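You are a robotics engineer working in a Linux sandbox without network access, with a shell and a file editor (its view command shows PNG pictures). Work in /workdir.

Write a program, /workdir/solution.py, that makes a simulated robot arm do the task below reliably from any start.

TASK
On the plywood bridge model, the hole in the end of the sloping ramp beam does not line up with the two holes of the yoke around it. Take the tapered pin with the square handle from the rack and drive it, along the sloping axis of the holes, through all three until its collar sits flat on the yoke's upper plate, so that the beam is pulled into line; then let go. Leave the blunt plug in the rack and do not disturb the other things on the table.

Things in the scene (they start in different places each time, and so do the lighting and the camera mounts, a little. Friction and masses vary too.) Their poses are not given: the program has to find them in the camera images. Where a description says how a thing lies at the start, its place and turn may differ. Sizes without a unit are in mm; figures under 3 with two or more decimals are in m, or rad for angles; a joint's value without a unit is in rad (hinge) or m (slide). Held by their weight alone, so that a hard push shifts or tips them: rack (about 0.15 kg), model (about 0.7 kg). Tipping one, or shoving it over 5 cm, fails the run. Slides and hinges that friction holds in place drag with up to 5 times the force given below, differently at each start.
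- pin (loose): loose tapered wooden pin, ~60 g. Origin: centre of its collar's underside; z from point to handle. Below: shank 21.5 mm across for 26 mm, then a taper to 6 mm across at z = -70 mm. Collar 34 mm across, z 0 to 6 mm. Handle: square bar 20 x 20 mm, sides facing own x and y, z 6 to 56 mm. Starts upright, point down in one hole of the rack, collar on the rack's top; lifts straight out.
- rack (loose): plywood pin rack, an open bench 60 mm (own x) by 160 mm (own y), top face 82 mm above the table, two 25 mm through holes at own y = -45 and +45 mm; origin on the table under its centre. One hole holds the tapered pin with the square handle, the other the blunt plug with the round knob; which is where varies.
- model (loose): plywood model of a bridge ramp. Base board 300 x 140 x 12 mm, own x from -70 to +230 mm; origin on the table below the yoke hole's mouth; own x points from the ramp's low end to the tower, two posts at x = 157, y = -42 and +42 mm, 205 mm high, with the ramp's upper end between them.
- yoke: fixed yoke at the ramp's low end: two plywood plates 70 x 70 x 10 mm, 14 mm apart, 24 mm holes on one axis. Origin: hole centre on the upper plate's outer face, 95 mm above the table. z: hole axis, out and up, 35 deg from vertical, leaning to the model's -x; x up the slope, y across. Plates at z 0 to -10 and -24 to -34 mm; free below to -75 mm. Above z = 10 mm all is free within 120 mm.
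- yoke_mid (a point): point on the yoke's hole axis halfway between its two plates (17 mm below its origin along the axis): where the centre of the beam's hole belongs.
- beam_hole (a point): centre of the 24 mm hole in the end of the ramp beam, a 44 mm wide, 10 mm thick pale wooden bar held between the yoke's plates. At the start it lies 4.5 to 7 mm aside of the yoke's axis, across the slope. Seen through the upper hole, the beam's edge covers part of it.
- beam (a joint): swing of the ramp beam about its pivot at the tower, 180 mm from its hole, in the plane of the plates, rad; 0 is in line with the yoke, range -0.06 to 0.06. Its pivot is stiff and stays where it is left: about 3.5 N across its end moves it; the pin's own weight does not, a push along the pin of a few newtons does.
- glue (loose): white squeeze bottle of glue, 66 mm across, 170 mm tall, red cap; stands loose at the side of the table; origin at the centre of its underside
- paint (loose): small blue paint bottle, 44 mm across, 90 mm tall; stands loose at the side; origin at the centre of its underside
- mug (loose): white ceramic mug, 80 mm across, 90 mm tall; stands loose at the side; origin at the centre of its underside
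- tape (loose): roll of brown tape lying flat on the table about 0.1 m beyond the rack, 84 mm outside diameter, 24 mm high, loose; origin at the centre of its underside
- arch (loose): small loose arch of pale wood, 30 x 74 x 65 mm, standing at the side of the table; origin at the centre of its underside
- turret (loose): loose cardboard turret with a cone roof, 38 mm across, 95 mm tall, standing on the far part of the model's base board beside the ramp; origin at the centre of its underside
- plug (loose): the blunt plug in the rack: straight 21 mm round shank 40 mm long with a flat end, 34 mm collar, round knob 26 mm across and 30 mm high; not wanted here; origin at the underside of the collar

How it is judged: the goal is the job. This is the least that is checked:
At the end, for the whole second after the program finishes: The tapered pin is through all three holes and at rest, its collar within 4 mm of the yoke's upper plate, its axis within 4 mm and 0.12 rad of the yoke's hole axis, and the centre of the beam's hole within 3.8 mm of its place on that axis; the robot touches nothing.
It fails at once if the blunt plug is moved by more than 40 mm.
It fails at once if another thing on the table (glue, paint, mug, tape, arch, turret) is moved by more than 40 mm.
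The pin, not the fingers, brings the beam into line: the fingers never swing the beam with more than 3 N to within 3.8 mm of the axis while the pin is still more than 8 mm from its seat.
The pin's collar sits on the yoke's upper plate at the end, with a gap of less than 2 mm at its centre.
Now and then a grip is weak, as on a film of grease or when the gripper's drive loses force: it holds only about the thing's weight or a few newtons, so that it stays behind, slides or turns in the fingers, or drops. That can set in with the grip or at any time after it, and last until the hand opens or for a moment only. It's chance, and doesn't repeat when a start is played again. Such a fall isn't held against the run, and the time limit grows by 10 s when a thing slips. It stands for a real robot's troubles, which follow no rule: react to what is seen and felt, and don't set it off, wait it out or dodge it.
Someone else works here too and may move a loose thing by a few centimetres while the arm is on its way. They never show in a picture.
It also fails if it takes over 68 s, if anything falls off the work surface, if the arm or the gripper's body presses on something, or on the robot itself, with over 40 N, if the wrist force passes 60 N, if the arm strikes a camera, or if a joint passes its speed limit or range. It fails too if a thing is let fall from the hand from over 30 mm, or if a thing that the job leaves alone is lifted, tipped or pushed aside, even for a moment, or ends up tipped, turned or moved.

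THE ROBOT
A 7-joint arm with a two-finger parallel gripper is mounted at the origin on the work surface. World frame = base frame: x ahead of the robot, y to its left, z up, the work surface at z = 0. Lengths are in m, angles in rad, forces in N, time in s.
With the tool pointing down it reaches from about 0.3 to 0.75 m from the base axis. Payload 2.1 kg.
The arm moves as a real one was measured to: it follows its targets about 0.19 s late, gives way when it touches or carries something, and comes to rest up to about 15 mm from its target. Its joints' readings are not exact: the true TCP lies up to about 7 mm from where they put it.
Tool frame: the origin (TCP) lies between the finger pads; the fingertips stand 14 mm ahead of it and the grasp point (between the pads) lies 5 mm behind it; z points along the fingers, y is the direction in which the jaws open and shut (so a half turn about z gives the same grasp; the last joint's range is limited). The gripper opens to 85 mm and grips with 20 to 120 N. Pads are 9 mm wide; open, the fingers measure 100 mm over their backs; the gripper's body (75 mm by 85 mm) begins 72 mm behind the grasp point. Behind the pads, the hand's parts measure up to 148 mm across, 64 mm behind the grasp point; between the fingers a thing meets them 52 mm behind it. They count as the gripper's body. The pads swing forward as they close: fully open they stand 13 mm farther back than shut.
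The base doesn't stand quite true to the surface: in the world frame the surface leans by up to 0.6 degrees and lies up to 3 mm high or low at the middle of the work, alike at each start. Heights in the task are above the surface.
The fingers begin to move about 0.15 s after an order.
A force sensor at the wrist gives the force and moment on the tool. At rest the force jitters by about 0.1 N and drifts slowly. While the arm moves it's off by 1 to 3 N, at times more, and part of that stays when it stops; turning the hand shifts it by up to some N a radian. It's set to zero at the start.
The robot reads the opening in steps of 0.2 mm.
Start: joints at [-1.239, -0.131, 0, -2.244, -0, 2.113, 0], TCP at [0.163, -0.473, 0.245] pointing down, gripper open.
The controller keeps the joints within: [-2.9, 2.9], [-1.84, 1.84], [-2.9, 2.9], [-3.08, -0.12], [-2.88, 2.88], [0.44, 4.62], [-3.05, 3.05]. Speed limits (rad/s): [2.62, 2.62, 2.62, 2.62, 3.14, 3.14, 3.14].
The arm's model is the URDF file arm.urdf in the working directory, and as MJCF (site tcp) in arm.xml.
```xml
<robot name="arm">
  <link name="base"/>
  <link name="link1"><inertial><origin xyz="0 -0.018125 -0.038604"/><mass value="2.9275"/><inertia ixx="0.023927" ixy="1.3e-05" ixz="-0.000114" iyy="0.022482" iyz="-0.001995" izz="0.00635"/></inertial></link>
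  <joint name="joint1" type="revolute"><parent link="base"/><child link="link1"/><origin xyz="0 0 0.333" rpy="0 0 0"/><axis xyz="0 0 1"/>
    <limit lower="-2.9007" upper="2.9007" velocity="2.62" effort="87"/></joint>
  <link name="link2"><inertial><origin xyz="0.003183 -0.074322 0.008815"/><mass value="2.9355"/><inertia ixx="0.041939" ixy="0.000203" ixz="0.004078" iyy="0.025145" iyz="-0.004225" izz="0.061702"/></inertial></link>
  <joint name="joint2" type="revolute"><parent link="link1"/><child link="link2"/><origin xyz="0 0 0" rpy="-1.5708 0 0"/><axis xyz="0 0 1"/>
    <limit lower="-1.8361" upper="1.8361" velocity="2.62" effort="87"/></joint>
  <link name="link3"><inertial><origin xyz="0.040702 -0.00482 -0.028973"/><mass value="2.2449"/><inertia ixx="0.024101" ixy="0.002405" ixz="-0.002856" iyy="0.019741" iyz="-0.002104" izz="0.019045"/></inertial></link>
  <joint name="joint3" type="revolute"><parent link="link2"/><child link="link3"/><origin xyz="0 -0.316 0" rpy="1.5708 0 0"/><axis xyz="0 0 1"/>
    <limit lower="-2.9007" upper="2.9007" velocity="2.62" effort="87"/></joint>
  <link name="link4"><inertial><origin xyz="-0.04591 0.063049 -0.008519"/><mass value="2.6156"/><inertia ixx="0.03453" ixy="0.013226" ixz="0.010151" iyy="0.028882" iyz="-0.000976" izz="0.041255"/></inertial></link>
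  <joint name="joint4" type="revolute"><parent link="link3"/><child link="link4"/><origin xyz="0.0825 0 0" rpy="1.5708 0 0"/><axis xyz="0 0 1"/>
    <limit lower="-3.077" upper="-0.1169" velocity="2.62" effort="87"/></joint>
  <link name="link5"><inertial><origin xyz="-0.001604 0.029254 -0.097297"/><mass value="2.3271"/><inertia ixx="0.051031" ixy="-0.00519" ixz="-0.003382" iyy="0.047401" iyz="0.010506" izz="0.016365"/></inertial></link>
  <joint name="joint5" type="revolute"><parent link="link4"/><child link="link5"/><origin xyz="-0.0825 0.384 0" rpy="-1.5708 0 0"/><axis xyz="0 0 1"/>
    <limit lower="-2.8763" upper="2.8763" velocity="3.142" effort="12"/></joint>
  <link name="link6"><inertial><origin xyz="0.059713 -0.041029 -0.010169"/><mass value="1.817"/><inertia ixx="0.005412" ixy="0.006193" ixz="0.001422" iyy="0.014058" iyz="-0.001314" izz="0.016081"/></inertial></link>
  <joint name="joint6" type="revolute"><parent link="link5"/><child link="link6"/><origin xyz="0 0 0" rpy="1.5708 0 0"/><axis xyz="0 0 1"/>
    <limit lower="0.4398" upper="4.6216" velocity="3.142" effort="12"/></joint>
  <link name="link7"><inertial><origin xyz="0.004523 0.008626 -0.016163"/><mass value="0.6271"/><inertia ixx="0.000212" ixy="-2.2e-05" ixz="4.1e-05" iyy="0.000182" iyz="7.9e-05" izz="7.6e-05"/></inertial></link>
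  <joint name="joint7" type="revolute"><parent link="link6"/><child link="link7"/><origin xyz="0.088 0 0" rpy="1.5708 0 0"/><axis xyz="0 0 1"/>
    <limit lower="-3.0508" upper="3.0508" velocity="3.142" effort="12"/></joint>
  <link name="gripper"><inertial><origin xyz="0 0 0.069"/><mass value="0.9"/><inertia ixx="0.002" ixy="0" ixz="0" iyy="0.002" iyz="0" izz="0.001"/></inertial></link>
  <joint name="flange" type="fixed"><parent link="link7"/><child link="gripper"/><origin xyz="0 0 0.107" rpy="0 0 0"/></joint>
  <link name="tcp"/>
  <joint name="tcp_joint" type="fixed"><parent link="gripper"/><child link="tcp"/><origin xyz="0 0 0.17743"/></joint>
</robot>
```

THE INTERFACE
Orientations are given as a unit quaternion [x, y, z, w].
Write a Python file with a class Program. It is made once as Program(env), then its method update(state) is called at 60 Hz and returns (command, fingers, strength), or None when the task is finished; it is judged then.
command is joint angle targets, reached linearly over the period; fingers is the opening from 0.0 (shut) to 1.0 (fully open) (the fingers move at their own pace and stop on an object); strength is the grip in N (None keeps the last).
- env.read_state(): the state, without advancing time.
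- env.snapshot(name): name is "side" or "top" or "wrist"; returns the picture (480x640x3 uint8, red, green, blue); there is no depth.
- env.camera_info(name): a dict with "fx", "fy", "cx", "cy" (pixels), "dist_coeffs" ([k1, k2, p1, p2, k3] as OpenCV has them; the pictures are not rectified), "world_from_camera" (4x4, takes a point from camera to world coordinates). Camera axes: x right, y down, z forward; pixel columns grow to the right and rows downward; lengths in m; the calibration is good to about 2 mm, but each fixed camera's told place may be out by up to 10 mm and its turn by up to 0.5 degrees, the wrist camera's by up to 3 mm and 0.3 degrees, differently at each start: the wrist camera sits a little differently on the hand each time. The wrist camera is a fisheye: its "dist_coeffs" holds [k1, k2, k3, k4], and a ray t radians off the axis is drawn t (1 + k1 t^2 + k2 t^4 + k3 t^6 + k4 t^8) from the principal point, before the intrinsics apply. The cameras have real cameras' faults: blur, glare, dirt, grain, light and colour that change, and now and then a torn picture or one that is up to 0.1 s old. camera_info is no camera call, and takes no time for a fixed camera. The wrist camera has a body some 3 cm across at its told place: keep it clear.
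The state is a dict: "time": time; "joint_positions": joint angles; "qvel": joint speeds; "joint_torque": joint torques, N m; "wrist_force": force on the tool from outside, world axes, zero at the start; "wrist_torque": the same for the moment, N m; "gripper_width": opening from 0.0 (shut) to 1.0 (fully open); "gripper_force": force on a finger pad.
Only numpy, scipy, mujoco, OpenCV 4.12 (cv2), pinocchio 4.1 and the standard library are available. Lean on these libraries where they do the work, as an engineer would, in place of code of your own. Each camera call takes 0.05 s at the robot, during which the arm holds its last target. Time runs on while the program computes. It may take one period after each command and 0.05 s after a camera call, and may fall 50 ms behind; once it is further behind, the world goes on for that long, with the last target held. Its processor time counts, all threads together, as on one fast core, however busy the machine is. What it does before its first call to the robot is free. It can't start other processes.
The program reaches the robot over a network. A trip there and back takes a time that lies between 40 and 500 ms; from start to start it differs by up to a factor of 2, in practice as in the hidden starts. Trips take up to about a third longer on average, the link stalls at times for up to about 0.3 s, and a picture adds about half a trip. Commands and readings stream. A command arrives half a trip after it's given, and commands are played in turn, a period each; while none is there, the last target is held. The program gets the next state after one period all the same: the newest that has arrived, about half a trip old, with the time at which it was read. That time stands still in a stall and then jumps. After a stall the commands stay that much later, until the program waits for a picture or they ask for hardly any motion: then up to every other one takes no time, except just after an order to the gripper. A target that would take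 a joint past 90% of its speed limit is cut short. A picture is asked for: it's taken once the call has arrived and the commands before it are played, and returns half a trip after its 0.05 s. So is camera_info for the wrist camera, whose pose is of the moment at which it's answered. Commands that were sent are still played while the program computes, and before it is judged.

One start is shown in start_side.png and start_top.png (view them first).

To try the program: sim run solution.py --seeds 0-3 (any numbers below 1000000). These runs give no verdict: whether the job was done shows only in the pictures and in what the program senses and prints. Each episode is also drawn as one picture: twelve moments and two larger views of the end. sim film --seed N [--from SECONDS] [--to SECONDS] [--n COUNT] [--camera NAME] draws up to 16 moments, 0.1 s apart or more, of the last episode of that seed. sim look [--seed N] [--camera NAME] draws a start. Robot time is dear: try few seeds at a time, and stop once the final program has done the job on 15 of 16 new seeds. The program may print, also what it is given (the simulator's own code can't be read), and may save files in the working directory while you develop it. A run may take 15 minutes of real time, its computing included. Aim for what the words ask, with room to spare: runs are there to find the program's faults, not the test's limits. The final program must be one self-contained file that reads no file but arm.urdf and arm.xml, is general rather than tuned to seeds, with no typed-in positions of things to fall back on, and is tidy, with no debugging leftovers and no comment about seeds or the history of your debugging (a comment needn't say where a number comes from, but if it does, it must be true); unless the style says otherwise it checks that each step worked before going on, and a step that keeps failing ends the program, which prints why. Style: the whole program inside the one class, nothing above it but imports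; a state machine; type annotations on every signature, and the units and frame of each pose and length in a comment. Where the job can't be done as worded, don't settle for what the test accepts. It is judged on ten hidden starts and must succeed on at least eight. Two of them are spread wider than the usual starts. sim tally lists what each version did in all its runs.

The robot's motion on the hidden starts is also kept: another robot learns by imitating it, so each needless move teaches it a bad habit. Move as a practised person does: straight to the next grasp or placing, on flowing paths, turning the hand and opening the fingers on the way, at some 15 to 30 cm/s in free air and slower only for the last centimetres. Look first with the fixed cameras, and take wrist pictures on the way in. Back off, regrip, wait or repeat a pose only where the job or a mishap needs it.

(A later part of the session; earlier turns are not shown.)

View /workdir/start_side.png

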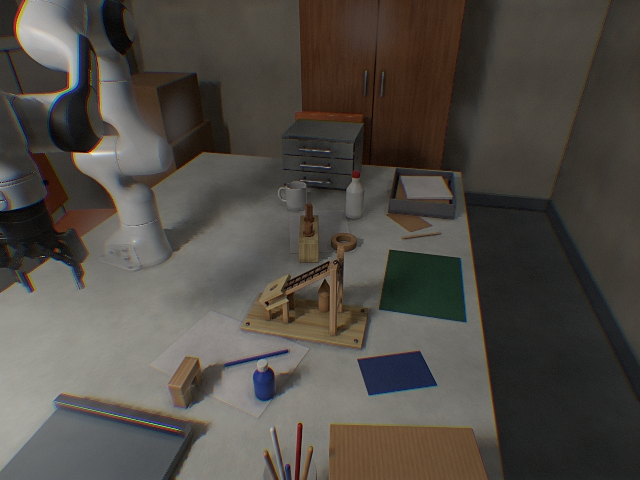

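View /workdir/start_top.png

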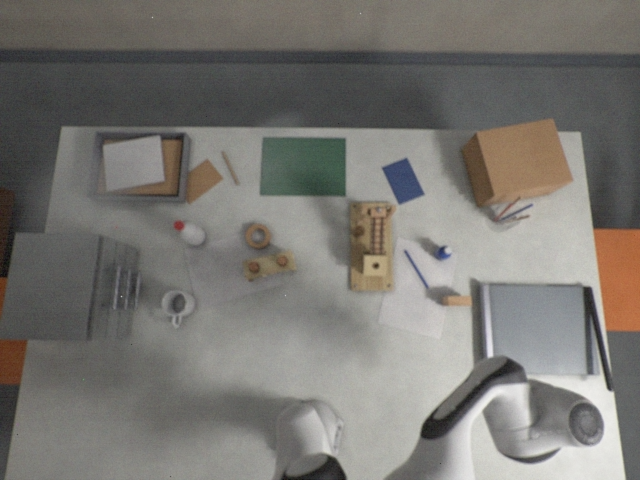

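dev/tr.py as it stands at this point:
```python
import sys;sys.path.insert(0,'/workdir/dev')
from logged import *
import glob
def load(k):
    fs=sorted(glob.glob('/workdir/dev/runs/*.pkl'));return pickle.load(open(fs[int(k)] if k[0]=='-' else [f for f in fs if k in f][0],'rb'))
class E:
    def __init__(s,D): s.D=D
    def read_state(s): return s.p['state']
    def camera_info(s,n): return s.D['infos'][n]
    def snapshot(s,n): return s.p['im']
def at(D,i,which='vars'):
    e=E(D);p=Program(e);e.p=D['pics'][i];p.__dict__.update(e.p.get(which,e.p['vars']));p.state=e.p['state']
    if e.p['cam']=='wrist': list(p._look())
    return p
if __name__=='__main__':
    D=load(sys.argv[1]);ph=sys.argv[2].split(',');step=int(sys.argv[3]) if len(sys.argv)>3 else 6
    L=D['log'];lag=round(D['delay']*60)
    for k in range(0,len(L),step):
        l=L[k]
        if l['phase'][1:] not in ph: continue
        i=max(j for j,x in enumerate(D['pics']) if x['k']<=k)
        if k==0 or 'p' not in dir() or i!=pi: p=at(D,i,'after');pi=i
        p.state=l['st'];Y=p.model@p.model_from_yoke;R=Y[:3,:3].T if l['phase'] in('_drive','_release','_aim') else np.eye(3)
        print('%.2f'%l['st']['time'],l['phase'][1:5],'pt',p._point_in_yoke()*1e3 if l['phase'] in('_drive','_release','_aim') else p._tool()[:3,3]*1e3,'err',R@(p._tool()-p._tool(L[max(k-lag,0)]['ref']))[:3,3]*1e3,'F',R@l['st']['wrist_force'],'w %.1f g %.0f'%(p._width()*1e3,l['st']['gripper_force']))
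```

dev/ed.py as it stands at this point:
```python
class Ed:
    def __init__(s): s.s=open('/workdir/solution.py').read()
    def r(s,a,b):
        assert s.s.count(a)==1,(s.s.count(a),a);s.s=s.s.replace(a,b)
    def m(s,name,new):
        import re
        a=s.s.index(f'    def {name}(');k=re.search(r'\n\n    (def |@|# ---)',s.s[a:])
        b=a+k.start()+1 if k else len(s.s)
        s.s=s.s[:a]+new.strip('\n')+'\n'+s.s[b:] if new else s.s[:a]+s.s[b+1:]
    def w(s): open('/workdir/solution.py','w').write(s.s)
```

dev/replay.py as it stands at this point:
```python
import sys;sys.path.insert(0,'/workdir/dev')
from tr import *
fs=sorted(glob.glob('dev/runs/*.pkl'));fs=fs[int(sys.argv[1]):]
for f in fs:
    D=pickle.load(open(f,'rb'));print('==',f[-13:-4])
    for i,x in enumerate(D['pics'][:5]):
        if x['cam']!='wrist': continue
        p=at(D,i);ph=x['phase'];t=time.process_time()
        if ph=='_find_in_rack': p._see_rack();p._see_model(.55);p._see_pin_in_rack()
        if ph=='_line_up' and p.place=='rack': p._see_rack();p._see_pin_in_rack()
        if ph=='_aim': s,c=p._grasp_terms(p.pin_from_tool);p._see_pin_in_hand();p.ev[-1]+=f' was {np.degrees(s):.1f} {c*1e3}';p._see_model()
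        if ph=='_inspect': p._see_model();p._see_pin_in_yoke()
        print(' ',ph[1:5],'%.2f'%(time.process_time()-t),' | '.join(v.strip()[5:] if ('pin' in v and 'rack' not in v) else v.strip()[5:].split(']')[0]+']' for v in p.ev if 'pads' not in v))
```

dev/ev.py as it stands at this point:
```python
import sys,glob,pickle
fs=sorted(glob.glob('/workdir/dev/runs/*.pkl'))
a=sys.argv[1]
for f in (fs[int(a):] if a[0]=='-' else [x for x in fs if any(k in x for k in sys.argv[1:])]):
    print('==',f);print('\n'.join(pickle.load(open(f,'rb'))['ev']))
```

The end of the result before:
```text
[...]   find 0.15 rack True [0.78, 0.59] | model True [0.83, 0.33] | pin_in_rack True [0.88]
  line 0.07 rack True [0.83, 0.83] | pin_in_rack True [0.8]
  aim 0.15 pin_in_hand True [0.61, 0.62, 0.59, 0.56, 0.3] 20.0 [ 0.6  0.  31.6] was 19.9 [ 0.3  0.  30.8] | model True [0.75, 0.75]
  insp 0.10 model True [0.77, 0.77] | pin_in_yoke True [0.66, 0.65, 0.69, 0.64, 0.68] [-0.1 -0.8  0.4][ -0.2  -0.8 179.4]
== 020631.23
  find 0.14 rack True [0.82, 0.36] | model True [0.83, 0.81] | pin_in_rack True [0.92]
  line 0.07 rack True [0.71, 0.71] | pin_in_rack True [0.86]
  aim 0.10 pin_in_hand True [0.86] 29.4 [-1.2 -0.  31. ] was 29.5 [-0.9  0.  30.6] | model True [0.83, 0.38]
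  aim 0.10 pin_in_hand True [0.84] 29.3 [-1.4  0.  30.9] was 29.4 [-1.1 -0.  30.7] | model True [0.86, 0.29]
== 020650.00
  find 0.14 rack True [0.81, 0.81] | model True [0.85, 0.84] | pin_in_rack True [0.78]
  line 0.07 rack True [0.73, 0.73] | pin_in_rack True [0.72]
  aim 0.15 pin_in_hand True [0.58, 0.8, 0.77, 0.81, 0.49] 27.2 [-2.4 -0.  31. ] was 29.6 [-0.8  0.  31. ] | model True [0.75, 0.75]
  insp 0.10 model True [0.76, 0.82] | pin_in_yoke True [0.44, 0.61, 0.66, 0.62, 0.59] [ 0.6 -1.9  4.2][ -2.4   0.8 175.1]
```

```bash
cd /workdir; cat > dev/t8.py <<'E'
import sys;sys.path.insert(0,'/workdir/dev')
from tr import *
V=[]
for k in sys.argv[1:]:
    D=load(k);i=[j for j,x in enumerate(D['pics']) if x['phase']=='_inspect'][-1];p=at(D,i);p._see_model();s=np.linalg.inv(p._yoke())@p.pin;T=p._yoke()@p._pose(turn=(0,0,np.arctan2(s[1,0],s[0,0])));p._see_pin_in_yoke();print(p.ev[1:])
    im=D['pics'][i]['im']
    V+=[draw(p,im,[],5,(265,175,110,130)),draw(p,im,[(p.pin_shape[:2],T),(p.model_shape[1:2],p.model)],5,(265,175,110,130)),draw(p,im,[(p.pin_shape[:2],p.pin)],5,(265,175,110,130))]
cv2.imwrite('pics/a.png',grid(V,3))
E
python dev/t8.py 020650 020346
```

View /workdir/pics/a.png

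```text
['    _see_pin_in_yoke True [0.44, 0.61, 0.66, 0.62, 0.59] [ 0.6 -1.9  4.2][ -2.4   0.8 175.1]']
['    _see_model True [0.86, 0.86] [ 522.8 -133.4    4.9][-1.4 -0.7 10.3]', '    _see_pin_in_yoke True [0.7, 0.71, 0.76, 0.74, 0.66] [-0.2 -0.7  1.2][   0.6    0.  -179.5]']
```

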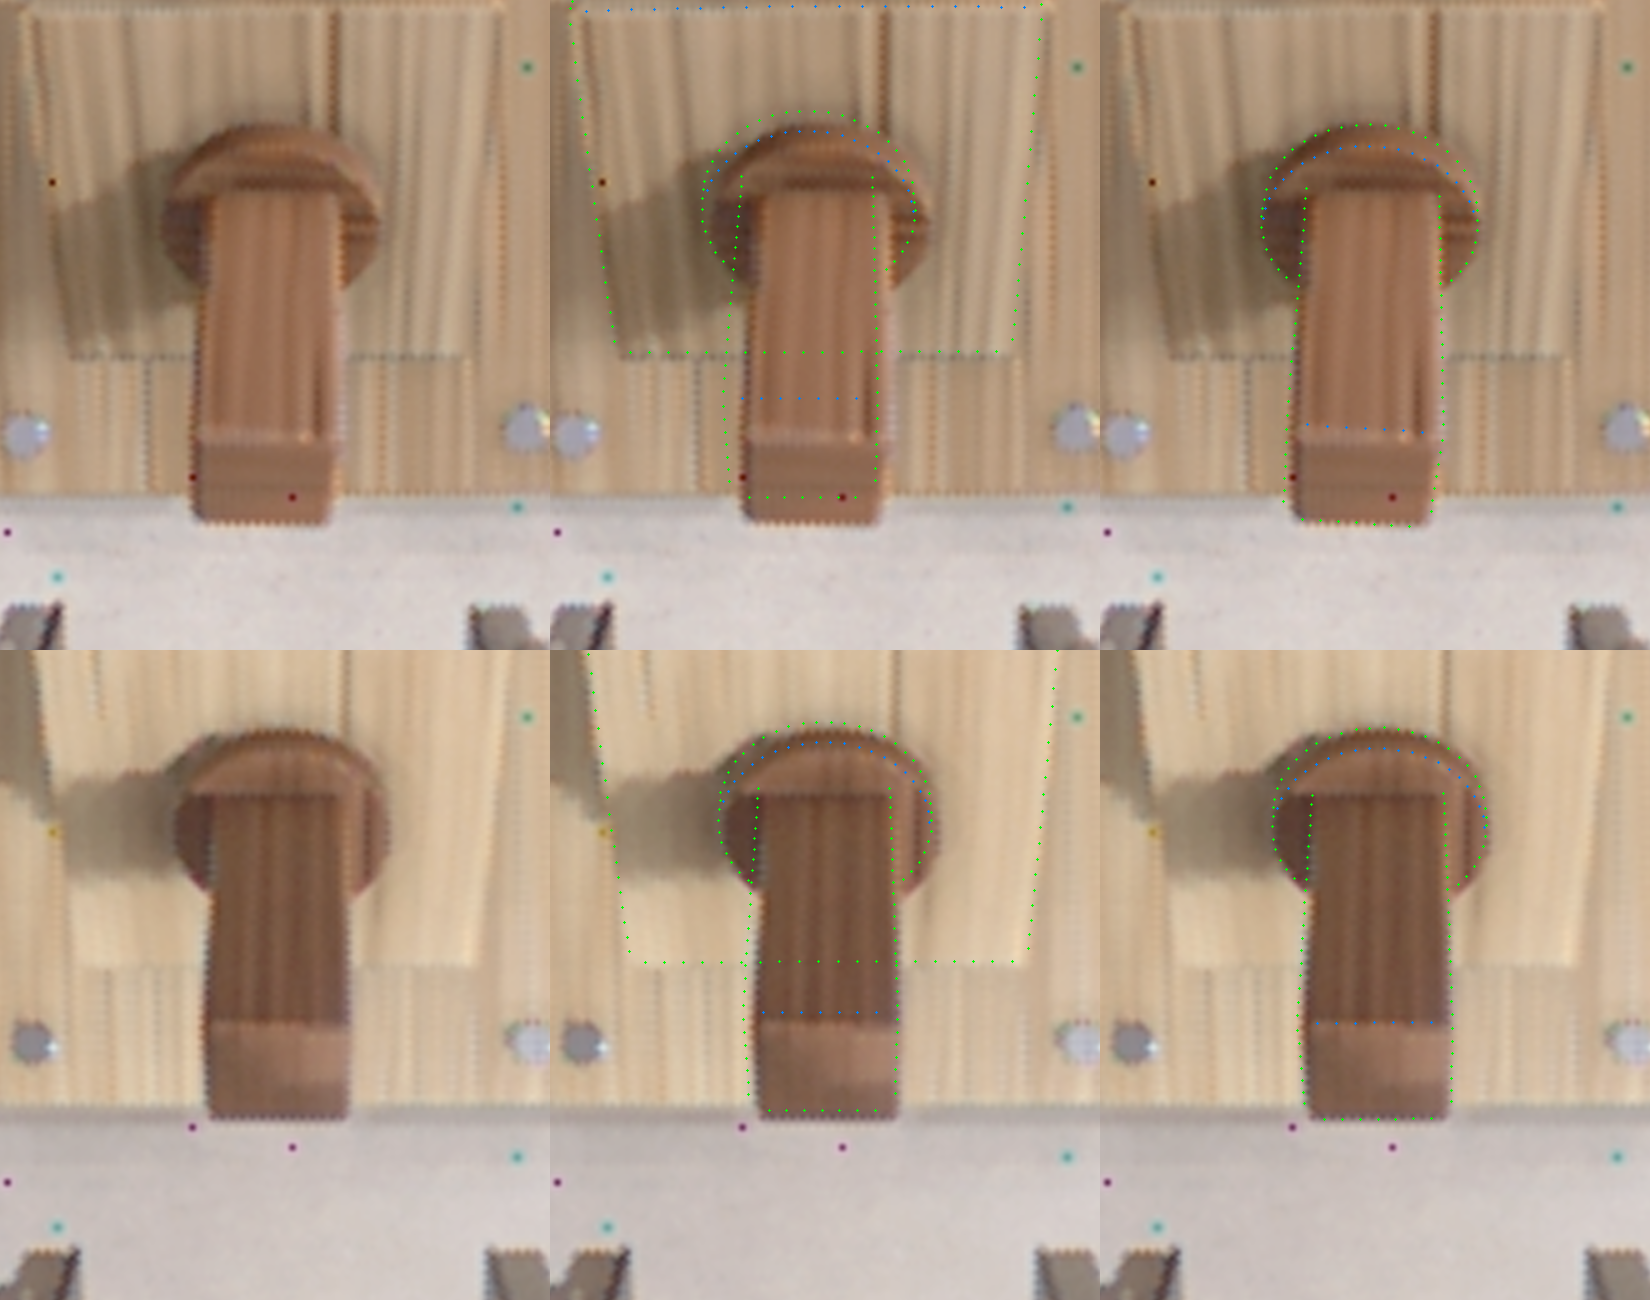

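```bash
cd /workdir; python - <<'E'
import sys;sys.path.insert(0,'dev')
from ed import Ed
e=Ed()
e.m('_see_pin_in_hand','''
    def _see_pin_in_hand(self) -> bool:
        """Measures the grasp. The camera lies in the plane in which the pin can turn and sees small
        turns badly, so the known slant stands unless a quite different one fits clearly better."""
        def pin_for(grasp: np.ndarray) -> np.ndarray:
            return self.view.tool @ self._inverse(grasp)

        known = pin_for(self.pin_from_tool)
        pin, match = self._fit(self.pin_shape, known, (0.0006, 0.001, 0.003, 0.004, 0.002, 0.004), (8, 6, 4, 3, 2))
        if match < 0.8:
            shifts = np.stack(np.meshgrid(np.linspace(-0.018, 0.012, 16), [0], np.linspace(-0.032, 0.008, 21)), -1)
            starts = [pin_for(self._hold(slant)) for slant in np.radians(np.arange(-20, 100, 5))]
            slipped, better = max((self._fit(self.pin_shape, guess, (0.005, 0.001, 0.005, 0.004, 0.08, 0.004))
                                   for guess in [known, *self._search(self.pin_shape, starts, shifts, (), 3)]),
                                  key=lambda fit: fit[1])
            change = self._inverse(known) @ slipped
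            if abs(change[0, 2]) < 0.07:
                change[:3, :3] = np.eye(3)
                slipped, better = self._fit(self.pin_shape, known @ change, (0.001, 0.001, 0.003, 0.004, 0.002, 0.004))
            if better > match + 0.12:
                pin, match = slipped, better
        if not self._accept_pin(pin, match):
            return False
        self.pin_from_tool = self._inverse(pin) @ self.view.tool
        return True
''')
e.r('''        found = []
        for start in starts:''','''        shifts, found = shifts.reshape(-1, 3), []
        for start in starts:''')
e.r("np.meshgrid([0], steps, steps), -1).reshape(-1, 3)","np.meshgrid([0], steps, steps), -1)")
e.r("(0.0005, 0.0005, 0.002, 0.015, 0.015, 0.05))\n        if match < 0.75:","(0.001, 0.001, 0.002, 0.03, 0.03, 0.05),\n                               (8, 6, 4, 3, 2))\n        if match < 0.75:")
e.r("@ proud)[2, 3] > 0.003:","@ proud)[2, 3] > 0.005:")
e.r("np.linspace(0.004, 0.048, 23)","np.linspace(0.006, 0.048, 22)")
e.r('''        if gap > 0.002:
            return "line_up", f"the collar stands {1000 * gap:.0f} mm off the plate"
        return "done", ""''','''        if self.felt_seat and gap < 0.0035:  # the picture gives the gap to about 2 mm
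            return "done", ""
        return "line_up", f"the pin needs another push, its collar seems {1000 * gap:.0f} mm off the plate"''')
e.r('''"""Checks that the collar lies on the plate."""''','''"""Checks that the stop that was felt is the collar lying on the plate."""''')
e.r('''            if depth > self.SHANK - 0.005 and push > 5.0 and self.state["time"] > since + 0.15:
''','''            self.felt_seat = depth > self.SHANK - 0.005 and push > 5.0 and self.state["time"] > since + 0.15
            if self.felt_seat:
''')
e.r("        self.held = False\n","        self.held = False\n        self.felt_seat = False  # the last push ended against a stop at the seat's depth\n")
e.r("found = match > 0.5 and","found = match > 0.42 and")
e.w()
E
OMP_NUM_THREADS=1 python dev/replay.py 0 | grep -E "aim|insp|==" | cut -c1-130;  sim run dev/logged.py --seeds 5 | grep -v drawn; python dev/ev.py -1;python dev/tr.py -1 drive 5 | cut -c1-120
```

```text
== 020112.37
  aim 0.08 pin_in_hand True [0.82] 29.5 [-0.5 -0.  31.7] was 29.5 [-0.4  0.  30.5] | model True [0.81, 0.81]
  aim 0.16 pin_in_hand True [0.66, 0.54, 0.54, 0.67, 0.66] 28.0 [-0.7 -0.  32. ] was 28.0 [-0.8 -0.  32.4] | model True [0.74, 0.7
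== 020320.99
  aim 0.09 pin_in_hand True [0.86] 9.6 [-0.1  0.  31.1] was 9.6 [-0.2  0.  30.6] | model True [0.59, 0.58]
  insp 0.12 model True [0.63, 0.64] | pin_in_yoke True [0.74, 0.6, 0.67, 0.5, 0.66] [-1.  -0.6 -1.5][  0.4  -1.6 -44.1]
== 020321.71
  aim 0.10 pin_in_hand True [0.84] 9.6 [-0.   0.  32.3] was 9.6 [-0.1  0.  30.7] | model True [0.81, 0.81]
  insp 0.13 model True [0.76, 0.76] | pin_in_yoke True [0.74, 0.66, 0.6, 0.69, 0.73] [-0.9 -0.5 -0. ][ -0.1  -0.4 -45.2]
== 020324.35
  aim 0.08 pin_in_hand True [0.83] 29.5 [-0.   0.  32.7] was 29.5 [-0.2  0.  30.3] | model True [0.73, 0.3]
  aim 0.16 pin_in_hand True [0.81, 0.81, 0.79, 0.87, 0.8] 30.6 [-2.6  0.  34.1] was 30.6 [-2.9  0.  34.2] | model True [0.88, 0.88
== 020346.55
  aim 0.17 pin_in_hand True [0.79, 0.8, 0.8, 0.74, 0.76] 29.7 [-0.3  0.  31.8] was 29.8 [-0.   0.  30.7] | model True [0.84, 0.41]
  insp 0.07 model True [0.86, 0.86] | pin_in_yoke True [0.76] [-0.4 -1.   0.7][   1.3   -0.4 -179.4]
== 020627.20
  aim 0.17 pin_in_hand True [0.61, 0.53, 0.39, 0.3, 0.62] 20.0 [-0.1 -0.  30.9] was 20.1 [ 0.3  0.  31.3] | model True [0.73, 0.22
  insp 0.11 model True [0.74, 0.74] | pin_in_yoke True [0.67, 0.64, 0.56, 0.52, 0.48] [ 0.2 -1.  -0.5][ -2.    0.3 177.3]
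== 020627.35
  aim 0.10 pin_in_hand True [0.81] 29.7 [-0.9 -0.  33.5] was 29.7 [-0.7  0.  30.9] | model True [0.73, 0.3]
  insp 0.08 model True [0.71, 0.71] | pin_in_yoke True [0.77] [-0.7 -1.1  0.1][ -1.3   0.3 164.4]
== 020627.82
  aim 0.17 pin_in_hand True [0.62, 0.59, 0.56, 0.3, 0.61] 19.9 [ 0.6  0.  31.6] was 19.9 [ 0.3  0.  30.8] | model True [0.75, 0.75
  insp 0.11 model True [0.77, 0.77] | pin_in_yoke True [0.62, 0.64, 0.62, 0.69, 0.66] [-0.1 -1.   0.1][   1.3    0.5 -179.8]
== 020631.23
  aim 0.10 pin_in_hand True [0.86] 29.4 [-1.3 -0.  31. ] was 29.5 [-0.9  0.  30.6] | model True [0.83, 0.38]
  aim 0.11 pin_in_hand True [0.81] 29.4 [-1.5  0.  31. ] was 29.4 [-1.1 -0.  30.7] | model True [0.86, 0.29]
== 020650.00
  aim 0.16 pin_in_hand True [0.8, 0.77, 0.81, 0.49, 0.8] 29.6 [-4.1 -0.  31.4] was 29.6 [-0.8  0.  31. ] | model True [0.75, 0.75]
  insp 0.11 model True [0.76, 0.82] | pin_in_yoke True [0.56, 0.67, 0.65, 0.65, 0.62] [-0.4 -1.7  2.7][ -2.8  -0.1 177.7]
seed 5: ran (27.86 s, 1.48 s of it while the program computed)
  peaks (forces smoothed over 0.04 s; joint_speed as a share of its limit): {'wrist_N': 17.09, 'joint_speed': 0.66}
  printed:
    19.3 s: the pin's point did not go in
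    21.1 s: the pin has turned in the fingers
    The pin is seated.
    log 020845.51 delay 0.25
1 run
== /workdir/dev/runs/020845.51.pkl
0.00 _survey
    -> ('find_in_rack', '') err [0. 0. 0.] w 85.1
0.00 _find_in_rack
    _see_pads None [] [ 0.   0.7 -0. ]
    _see_rack True [0.77, 0.35] [411.3 246.1  -0.6][ -0.5  -0.8 -29.7]
    _see_model True [0.8, 0.48] [442.7 -86.3   0.8][-0.  -0.5 -7.1]
    _see_pin_in_rack True [0.9] [388.  208.2  81.4][ -0.4  -0.8 -31.5]
    -> ('line_up', '') err [ 0.9 -0.  -0.4] w 50.1
4.69 _line_up
    _see_pads None [] [ 0.   0.4 -0. ]
    _see_rack True [0.72, 0.72] [411.  245.6  -1.2][ -0.1  -0.9 -29.7]
    _see_pin_in_rack True [0.72] [387.6 207.1  80.6][-0.6 -0.7 54.6]
    -> ('grasp', '') err [ 0.  -0.4  1.7] w 50.1
6.12 _grasp
    -> ('carry', '') err [0.2 0.1 1. ] w 17.6
7.70 _carry
    -> ('aim', '') err [2.5 2.7 0.1] w 17.6
12.62 _aim
    _see_pin_in_hand True [0.85, 0.51, 0.78, 0.49, 0.84] 29.6 [-0.6 -0.  30.6]
    _see_model True [0.86, 0.4] [430.6 -97.4  -0.1][-1.2 -0.2 -7. ]
    _see_beam None [] -6.5 point [ 7.9  9.9 39.1]
    -> ('drive', '') err [ 0.8 -0.5 -1. ] w 17.6
12.97 _drive
    -> ('aim', "the pin's point did not go in") err [ 6.1 -0.8 -3.6] w 17.6
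19.29 _aim
    _see_pin_in_hand True [0.75, 0.48, 0.46, 0.74, 0.77] 29.6 [-0.5  0.  31.8]
    _see_model True [0.77, 0.19] [513.  -96.6  -0.6][ -1.4  -0.8 -32.9]
    _see_beam None [] -5.5 point [-51.  -59.8  79.6]
    -> ('aim', 'the pin has turned in the fingers') err [-12.4  -8.7  -0.1] w 17.6
21.09 _aim
    _see_pin_in_hand True [0.74, 0.51, 0.47, 0.68, 0.74] 29.6 [-0.4  0.  31.7]
    _see_model True [0.72, 0.57] [519.7 -93.    2.8][ -1.1  -0.5 -32.9]
    _see_beam None [] -7.0 point [-5.7 -9.8 46.1]
    -> ('drive', '') err [-1.5 -0.5  1.1] w 17.6
21.43 _drive
    -> ('release', '') err [-3.  -0.2 -0. ] w 17.6
24.66 _release
    -> ('inspect', '') err [ 5.9 -2.6 -5.4] w 50.1
26.02 _inspect
    _see_model True [0.72, 0.72] [519.5 -93.2   3. ][ -1.1  -0.7 -33.1]
    _see_pin_in_yoke True [0.75] [-0.5 -1.6  0.6][ -0.5  -0.5 165. ]
    -> ('done', '') err [ 2.5 -0.8 -2.1] w 50.1
13.25 driv pt [ 7.9  9.9 39.1] err [-0.  -0.7 -1.3] F [-0.5 -0.6 -0.5] w 17.6 g 78
13.34 driv pt [ 7.9  9.9 39.1] err [ 0.1 -0.4 -1.3] F [-0.3 -0.7 -0.5] w 17.6 g 78
13.43 driv pt [ 7.9  9.9 39.1] err [ 0.1 -0.4 -1.3] F [-0.4 -0.5 -0.7] w 17.6 g 78
13.51 driv pt [ 7.9  9.9 39. ] err [ 0.  -0.4 -1.3] F [-0.3 -0.6  0.2] w 17.6 g 78
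13.58 driv pt [ 8.1  9.6 37.2] err [ 0.2 -0.5 -0.9] F [-0.3 -0.4  0.1] w 17.6 g 78
13.68 driv pt [ 6.9  7.8 32.2] err [-0.1 -0.8 -0.9] F [-0.6 -0.7 -0.4] w 17.6 g 78
13.77 driv pt [ 4.4  3.9 25.8] err [-0.3 -1.1 -0.8] F [-0.3 -0.8 -0.5] w 17.6 g 78
13.84 driv pt [ 1.6  0.2 20.3] err [ 0.3 -0.5  0.5] F [-0.3 -1.  -0.4] w 17.6 g 78
13.93 driv pt [-0.7 -2.7 14.6] err [ 0.6 -0.3  1.3] F [-0.4 -0.7 -0.5] w 17.6 g 78
14.01 driv pt [-1.6 -3.6  9.8] err [ 0.7 -0.3  1.9] F [-0.3 -0.6 -0.4] w 17.6 g 78
14.09 driv pt [-2.1 -3.6  5.8] err [ 0.9 -0.3  2.2] F [-0.4 -0.6 -0.2] w 17.6 g 78
14.18 driv pt [-3.2 -3.8  2.1] err [ 0.4 -0.4  2.2] F [-1.2 -0.2 -0.4] w 17.6 g 78
14.27 driv pt [-6.5 -2.8 -1.1] err [1.2 0.  2.3] F [ 0.8 -0.1 -0.7] w 17.6 g 78
14.35 driv pt [-7.2 -3.6 -5.2] err [ 0.5 -1.   1.6] F [-3.4 -2.3 -2. ] w 17.6 g 78
14.43 driv pt [-7.4 -2.  -7.4] err [1.5 0.8 2.5] F [-0.4 -1.  -1.3] w 17.6 g 78
14.51 driv pt [-7.5  1.9 -7.4] err [6.4 3.9 5.3] F [ 0.4  0.1 -0.8] w 17.6 g 78
14.59 driv pt [-10.8   5.3  -6. ] err [10.4  5.2  8.7] F [ 2.4 -1.3 -1.3] w 17.6 g 78
14.67 driv pt [-13.7   6.6  -4.1] err [13.3  3.8 12.7] F [ 1.9 -1.4 -0.8] w 17.6 g 78
14.76 driv pt [-18.2   9.7  -1.5] err [15.6  2.1 16.9] F [ 2.8 -1.1 -0. ] w 17.6 g 79
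14.83 driv pt [-22.1  13.5   1. ] err [16.6  0.8 21.1] F [ 3.  -2.5  0.5] w 17.6 g 79
14.93 driv pt [-27.1  19.4   4. ] err [16.7 -0.3 24.5] F [ 2.6 -2.3 -0.6] w 17.6 g 79
15.02 driv pt [-31.7  26.5   7. ] err [15.7 -1.1 27. ] F [ 2.5 -0.4  0. ] w 17.6 g 79
15.09 driv pt [-34.9  32.9   9.2] err [14.2 -1.8 29. ] F [ 0.8 -0.2 -0.2] w 17.6 g 79
15.18 driv pt [-37.7  41.   11.6] err [11.9 -2.4 30.1] F [ 0.3 -1.6  0.5] w 17.6 g 79
15.26 driv pt [-38.8  47.7  13.4] err [ 9.8 -3.  31.4] F [-0.9 -1.8  0. ] w 17.6 g 79
15.26 driv pt [-38.8  47.7  13.4] err [ 9.8 -3.2 34.7] F [-0.9 -1.8  0. ] w 17.6 g 79
15.43 driv pt [-36.3  61.2  16.2] err [ 5.7 -3.8 33.1] F [ 0.2 -1.4 -0.8] w 17.6 g 78
15.51 driv pt [-33.3  67.2  17.1] err [ 3.5 -3.9 34. ] F [-1.8 -1.7 -1.6] w 17.6 g 78
15.59 driv pt [-29.4  72.3  17.9] err [ 1.3 -3.8 35.2] F [-2.1 -1.8 -0.4] w 17.6 g 78
15.68 driv pt [-23.8  76.7  18. ] err [-0.2 -3.4 36.3] F [-1.6 -2.7 -0.7] w 17.6 g 78
15.76 driv pt [-17.5  80.8  17.2] err [-2.  -2.4 36.3] F [-2.7 -0.5  0. ] w 17.6 g 78
15.84 driv pt [-9.6 84.2 15.7] err [-2.9 -0.8 35.6] F [-0.8 -1.9  1.5] w 17.6 g 78
15.92 driv pt [-1.6 86.3 13.8] err [-3.1  0.9 34.9] F [-2.2 -0.3  3.5] w 17.6 g 79
16.01 driv pt [ 8.4 87.4 10.5] err [-3.1  3.  33.5] F [-1.4 -0.2  3.4] w 17.6 g 79
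16.10 driv pt [17.6 86.3  5.8] err [-3.5  4.7 31.5] F [-0.1  0.4  3.7] w 17.6 g 79
16.17 driv pt [23.8 84.3  1.4] err [-3.7  5.8 28. ] F [-0.8  0.1  3.7] w 17.6 g 79
16.26 driv pt [32.6 80.2 -5.3] err [-3.   7.2 24.7] F [0.9 1.2 6. ] w 17.6 g 79
16.34 driv pt [ 40.7  75.1 -11.9] err [-1.1  8.4 23. ] F [1.6 1.5 9.2] w 17.6 g 79
16.42 driv pt [ 47.7  69.7 -17.9] err [ 1.5  9.3 21.4] F [ 3.3  1.  10.7] w 17.6 g 79
16.52 driv pt [ 55.9  61.8 -26.4] err [ 5.7 10.6 17. ] F [ 3.8  2.6 13.2] w 17.6 g 80
16.59 driv pt [ 60.   55.9 -33.2] err [ 9.7  3.5 -9.3] F [ 3.6  3.4 11.4] w 17.6 g 80
16.67 driv pt [ 61.7  49.6 -39.7] err [ 11.7   3.9 -11.9] F [ 5.4  2.7 15.8] w 17.6 g 82
16.76 driv pt [ 61.8  43.5 -45.2] err [ 13.9   4.7 -13.1] F [ 4.9  3.5 15.2] w 17.6 g 84
16.84 driv pt [ 58.9  37.4 -49.2] err [ 14.3   4.9 -13.2] F [3.4 1.9 9.6] w 17.6 g 82
16.93 driv pt [ 55.1  31.9 -52.5] err [ 14.5   4.9 -13.5] F [ 6.1  2.1 15.2] w 17.6 g 85
17.01 driv pt [ 56.1  31.2 -51.7] err [ 15.4   5.1 -14.2] F [2.8 1.5 5. ] w 17.6 g 80
17.08 driv pt [ 54.5  32.1 -50.8] err [ 11.1   3.9 -18. ] F [ 1.5 -0.3 -0.2] w 17.6 g 79
17.18 driv pt [ 52.  36. -48.] err [  4.2   2.  -22.2] F [ 1.  -1.3 -1.8] w 17.6 g 79
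17.26 driv pt [ 50.1  41.4 -43.5] err [ -0.9   1.  -25.3] F [ 1.2 -0.6 -0.2] w 17.6 g 79
17.34 driv pt [ 49.1  47.  -37.4] err [ -3.9  -0.4 -27. ] F [ 0.5 -1.3  0.4] w 17.6 g 79
17.43 driv pt [ 48.7  53.3 -29.5] err [ -4.8  -1.4 -27.3] F [-0.1 -0.6 -0.4] w 17.6 g 79
17.52 driv pt [ 48.1  61.4 -18.9] err [ -4.1  -1.4 -25.5] F [ 0.8 -1.1  0.1] w 17.6 g 79
17.59 driv pt [46.6 67.9 -9.6] err [ -3.2  -1.1 -24. ] F [-0.2 -1.3 -0. ] w 17.6 g 79
17.68 driv pt [43.3 74.5  0.7] err [ -2.1  -0.8 -21.5] F [-1.8 -1.  -1.1] w 17.6 g 79
17.76 driv pt [38.4 80.  10.6] err [ -1.2  -0.6 -18.8] F [-1.1  0.2 -2.1] w 17.6 g 79
17.85 driv pt [31.2 84.6 20.5] err [ -0.5  -0.5 -15.4] F [-1.3 -1.9 -0.6] w 17.6 g 79
17.93 driv pt [24.3 87.  27.9] err [ -0.   -0.5 -13.3] F [-0.1 -1.3 -1.6] w 17.6 g 79
18.01 driv pt [15.9 88.3 35.1] err [  0.4  -0.7 -10.6] F [ 0.1 -0.2  0. ] w 17.6 g 79
18.09 driv pt [ 7.5 87.9 40.9] err [ 0.9 -1.  -8.2] F [ 0.9  0.3 -1.1] w 17.6 g 79
18.16 driv pt [ 0.7 86.6 44.4] err [ 1.2 -1.  -7.5] F [-0.3 -0.7  0.7] w 17.6 g 79
18.26 driv pt [-9.3 83.5 47.6] err [ 1.3 -0.9 -5.7] F [-1.3  0.1  0.1] w 17.6 g 79
18.35 driv pt [-18.1  79.   48.9] err [ 1.2 -0.7 -5. ] F [-0.7  0.4  0.3] w 17.6 g 79
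18.43 driv pt [-24.5  74.3  49.1] err [ 1.1 -0.5 -5.2] F [ 0.2 -0.6 -0.4] w 17.6 g 79
18.49 driv pt [-29.5  69.4  48.9] err [ 1.2 -0.4 -5.9] F [ 0.4 -1.5 -1.4] w 17.6 g 79
18.59 driv pt [-35.4  61.   47.8] err [ 1.1 -0.4 -5.3] F [-0.1 -0.3 -1.7] w 17.6 g 79
18.68 driv pt [-38.7  53.3  46.6] err [ 1.3 -0.4 -5.3] F [-0.7  0.  -0.9] w 17.6 g 79
18.75 driv pt [-40.4  46.   45.4] err [ 1.5 -0.4 -5.6] F [-0.1 -0.9 -1.2] w 17.6 g 79
18.84 driv pt [-40.8  37.   43.8] err [ 1.6 -0.4 -5.2] F [-0.7 -0.1 -0.7] w 17.6 g 79
18.93 driv pt [-39.5  29.   42.5] err [ 1.7 -0.4 -5.1] F [-1.   0.4 -0.8] w 17.6 g 79
19.01 driv pt [-36.8  21.4  41.4] err [ 1.8 -0.4 -5. ] F [-1.1  0.1 -0.7] w 17.6 g 79
19.10 driv pt [-32.4  13.8  40.7] err [ 1.9 -0.4 -4.6] F [-0.8 -0.8 -1.2] w 17.6 g 79
19.18 driv pt [-27.7   8.3  40.5] err [ 2.1 -0.3 -4.8] F [-0.9 -0.3 -1.3] w 17.6 g 79
19.27 driv pt [-21.    2.8  40.8] err [ 2.  -0.3 -4.4] F [ 0.8 -1.  -1.2] w 17.6 g 79
21.73 driv pt [-5.7 -9.7 46.1] err [-0.  -1.   1.4] F [ 0.1 -0.1 -0.6] w 17.6 g 79
21.82 driv pt [-5.7 -9.7 46.1] err [-0.2 -1.3  1.4] F [ 0.1 -0.3 -0.7] w 17.6 g 79
21.89 driv pt [-5.7 -9.8 46.1] err [-0.2 -1.3  1.4] F [ 0.1 -0.2 -0.6] w 17.6 g 79
21.98 driv pt [-5.6 -9.3 44.3] err [-0.1 -0.8  0.7] F [ 0.2 -0.5 -0.5] w 17.6 g 79
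22.06 driv pt [-5.4 -8.6 40.4] err [-0.1 -0.1  0.6] F [ 0.  -0.5 -0.4] w 17.6 g 79
22.16 driv pt [-4.5 -7.3 33.7] err [ 0.1  0.6 -0.7] F [-0.   0.1 -0.8] w 17.6 g 79
22.23 driv pt [-3.3 -6.2 28.5] err [-0.   0.5  0.1] F [ 0.3  0.4 -0.6] w 17.6 g 79
22.32 driv pt [-1.7 -5.  22.7] err [0.  0.4 0.5] F [ 0.   0.2 -0.7] w 17.6 g 79
22.40 driv pt [-0.4 -4.1 16.9] err [0.1 0.1 1. ] F [ 0.3  0.2 -0.2] w 17.6 g 79
22.48 driv pt [ 0.2 -3.8 11.6] err [ 0.2 -0.   1.4] F [ 0.3 -0.3 -0.5] w 17.6 g 79
22.57 driv pt [ 0.3 -3.8  7. ] err [ 0.2 -0.1  1.6] F [ 0.4 -0.6 -1. ] w 17.6 g 79
22.65 driv pt [ 0.4 -3.8  2.9] err [ 0.3 -0.1  1.6] F [ 0.4 -0.1 -0.4] w 17.6 g 79
22.72 driv pt [ 0.4 -3.7 -0.1] err [ 0.3 -0.   2.1] F [ 0.1 -0.2 -0.3] w 17.6 g 79
22.82 driv pt [ 0.3 -3.7 -4.8] err [0.3 0.  0.7] F [ 0.  -0.3 -0.6] w 17.6 g 79
22.91 driv pt [ 0.3 -3.6 -8.4] err [0.2 0.1 0.5] F [-0.3 -0.3 -0.5] w 17.6 g 79
22.97 driv pt [  0.2  -3.6 -10.9] err [0.2 0.1 1.4] F [-0.3 -0.2 -0.7] w 17.6 g 79
23.07 driv pt [  0.2  -3.6 -15. ] err [0.2 0.1 0.6] F [-0.  -0.  -1.2] w 17.6 g 79
23.14 driv pt [  0.2  -3.6 -18.2] err [0.2 0.1 0.9] F [-0.4 -0.7 -0.6] w 17.6 g 79
23.23 driv pt [  0.2  -3.4 -22.6] err [0.3 0.2 0.5] F [-0.1 -0.9 -0.3] w 17.6 g 79
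23.32 driv pt [  0.2  -2.8 -26.8] err [0.3 0.2 0.6] F [-0.7 -0.2 -0.5] w 17.6 g 79
23.40 driv pt [  0.3  -2.3 -30.9] err [0.3 0.2 0.7] F [ 0.5 -0.4 -0.6] w 17.6 g 79
23.48 driv pt [ -0.5  -2.4 -34.7] err [-0.3 -0.3  0.8] F [-0.2 -0.6 -0.2] w 17.6 g 79
23.57 driv pt [ -2.3  -2.8 -38.2] err [-1.8 -1.   0.9] F [-0.  -1.6 -0.1] w 17.6 g 79
23.66 driv pt [ -3.5  -2.8 -41.5] err [-2.7 -1.4  1.1] F [ 2.2 -1.8  3.5] w 17.6 g 79
23.73 driv pt [ -3.4  -2.5 -43.1] err [-2.5 -1.5  2.8] F [ 2.2 -2.4  3.4] w 17.6 g 79
23.82 driv pt [ -3.3  -2.4 -45.1] err [-2.4 -1.8  4.2] F [ 2.4 -1.6  2.9] w 17.6 g 79
23.91 driv pt [ -3.3  -2.4 -48. ] err [-2.4 -1.9  2.4] F [ 3.1 -1.   3.7] w 17.6 g 79
23.98 driv pt [ -3.3  -2.4 -50.6] err [-2.5 -1.9  2. ] F [ 3.4 -1.6  3.5] w 17.6 g 79
24.07 driv pt [ -3.2  -2.4 -54. ] err [-2.4 -1.9  2.8] F [ 3.3 -1.8  3.4] w 17.6 g 79
24.16 driv pt [ -3.1  -2.4 -57.5] err [-2.4 -1.9  2.2] F [ 3.4 -1.7  2. ] w 17.6 g 79
24.23 driv pt [ -3.1  -2.4 -60.8] err [-2.4 -1.9  1.7] F [ 3.2 -1.1  2.2] w 17.6 g 79
24.32 driv pt [ -3.   -2.4 -64. ] err [-2.4 -1.9  1.4] F [ 3.4 -1.1  2.1] w 17.6 g 79
24.40 driv pt [ -2.9  -2.4 -66.3] err [-2.3 -1.9  2.8] F [ 3.1 -1.1  2.1] w 17.6 g 79
24.48 driv pt [ -2.9  -2.4 -68.2] err [-2.3 -1.9  2.5] F [ 3.1 -1.6  2. ] w 17.6 g 79
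24.57 driv pt [ -2.6  -2.2 -69. ] err [-2.  -1.8  3.3] F [ 3.1 -2.5  7.5] w 17.6 g 80
```

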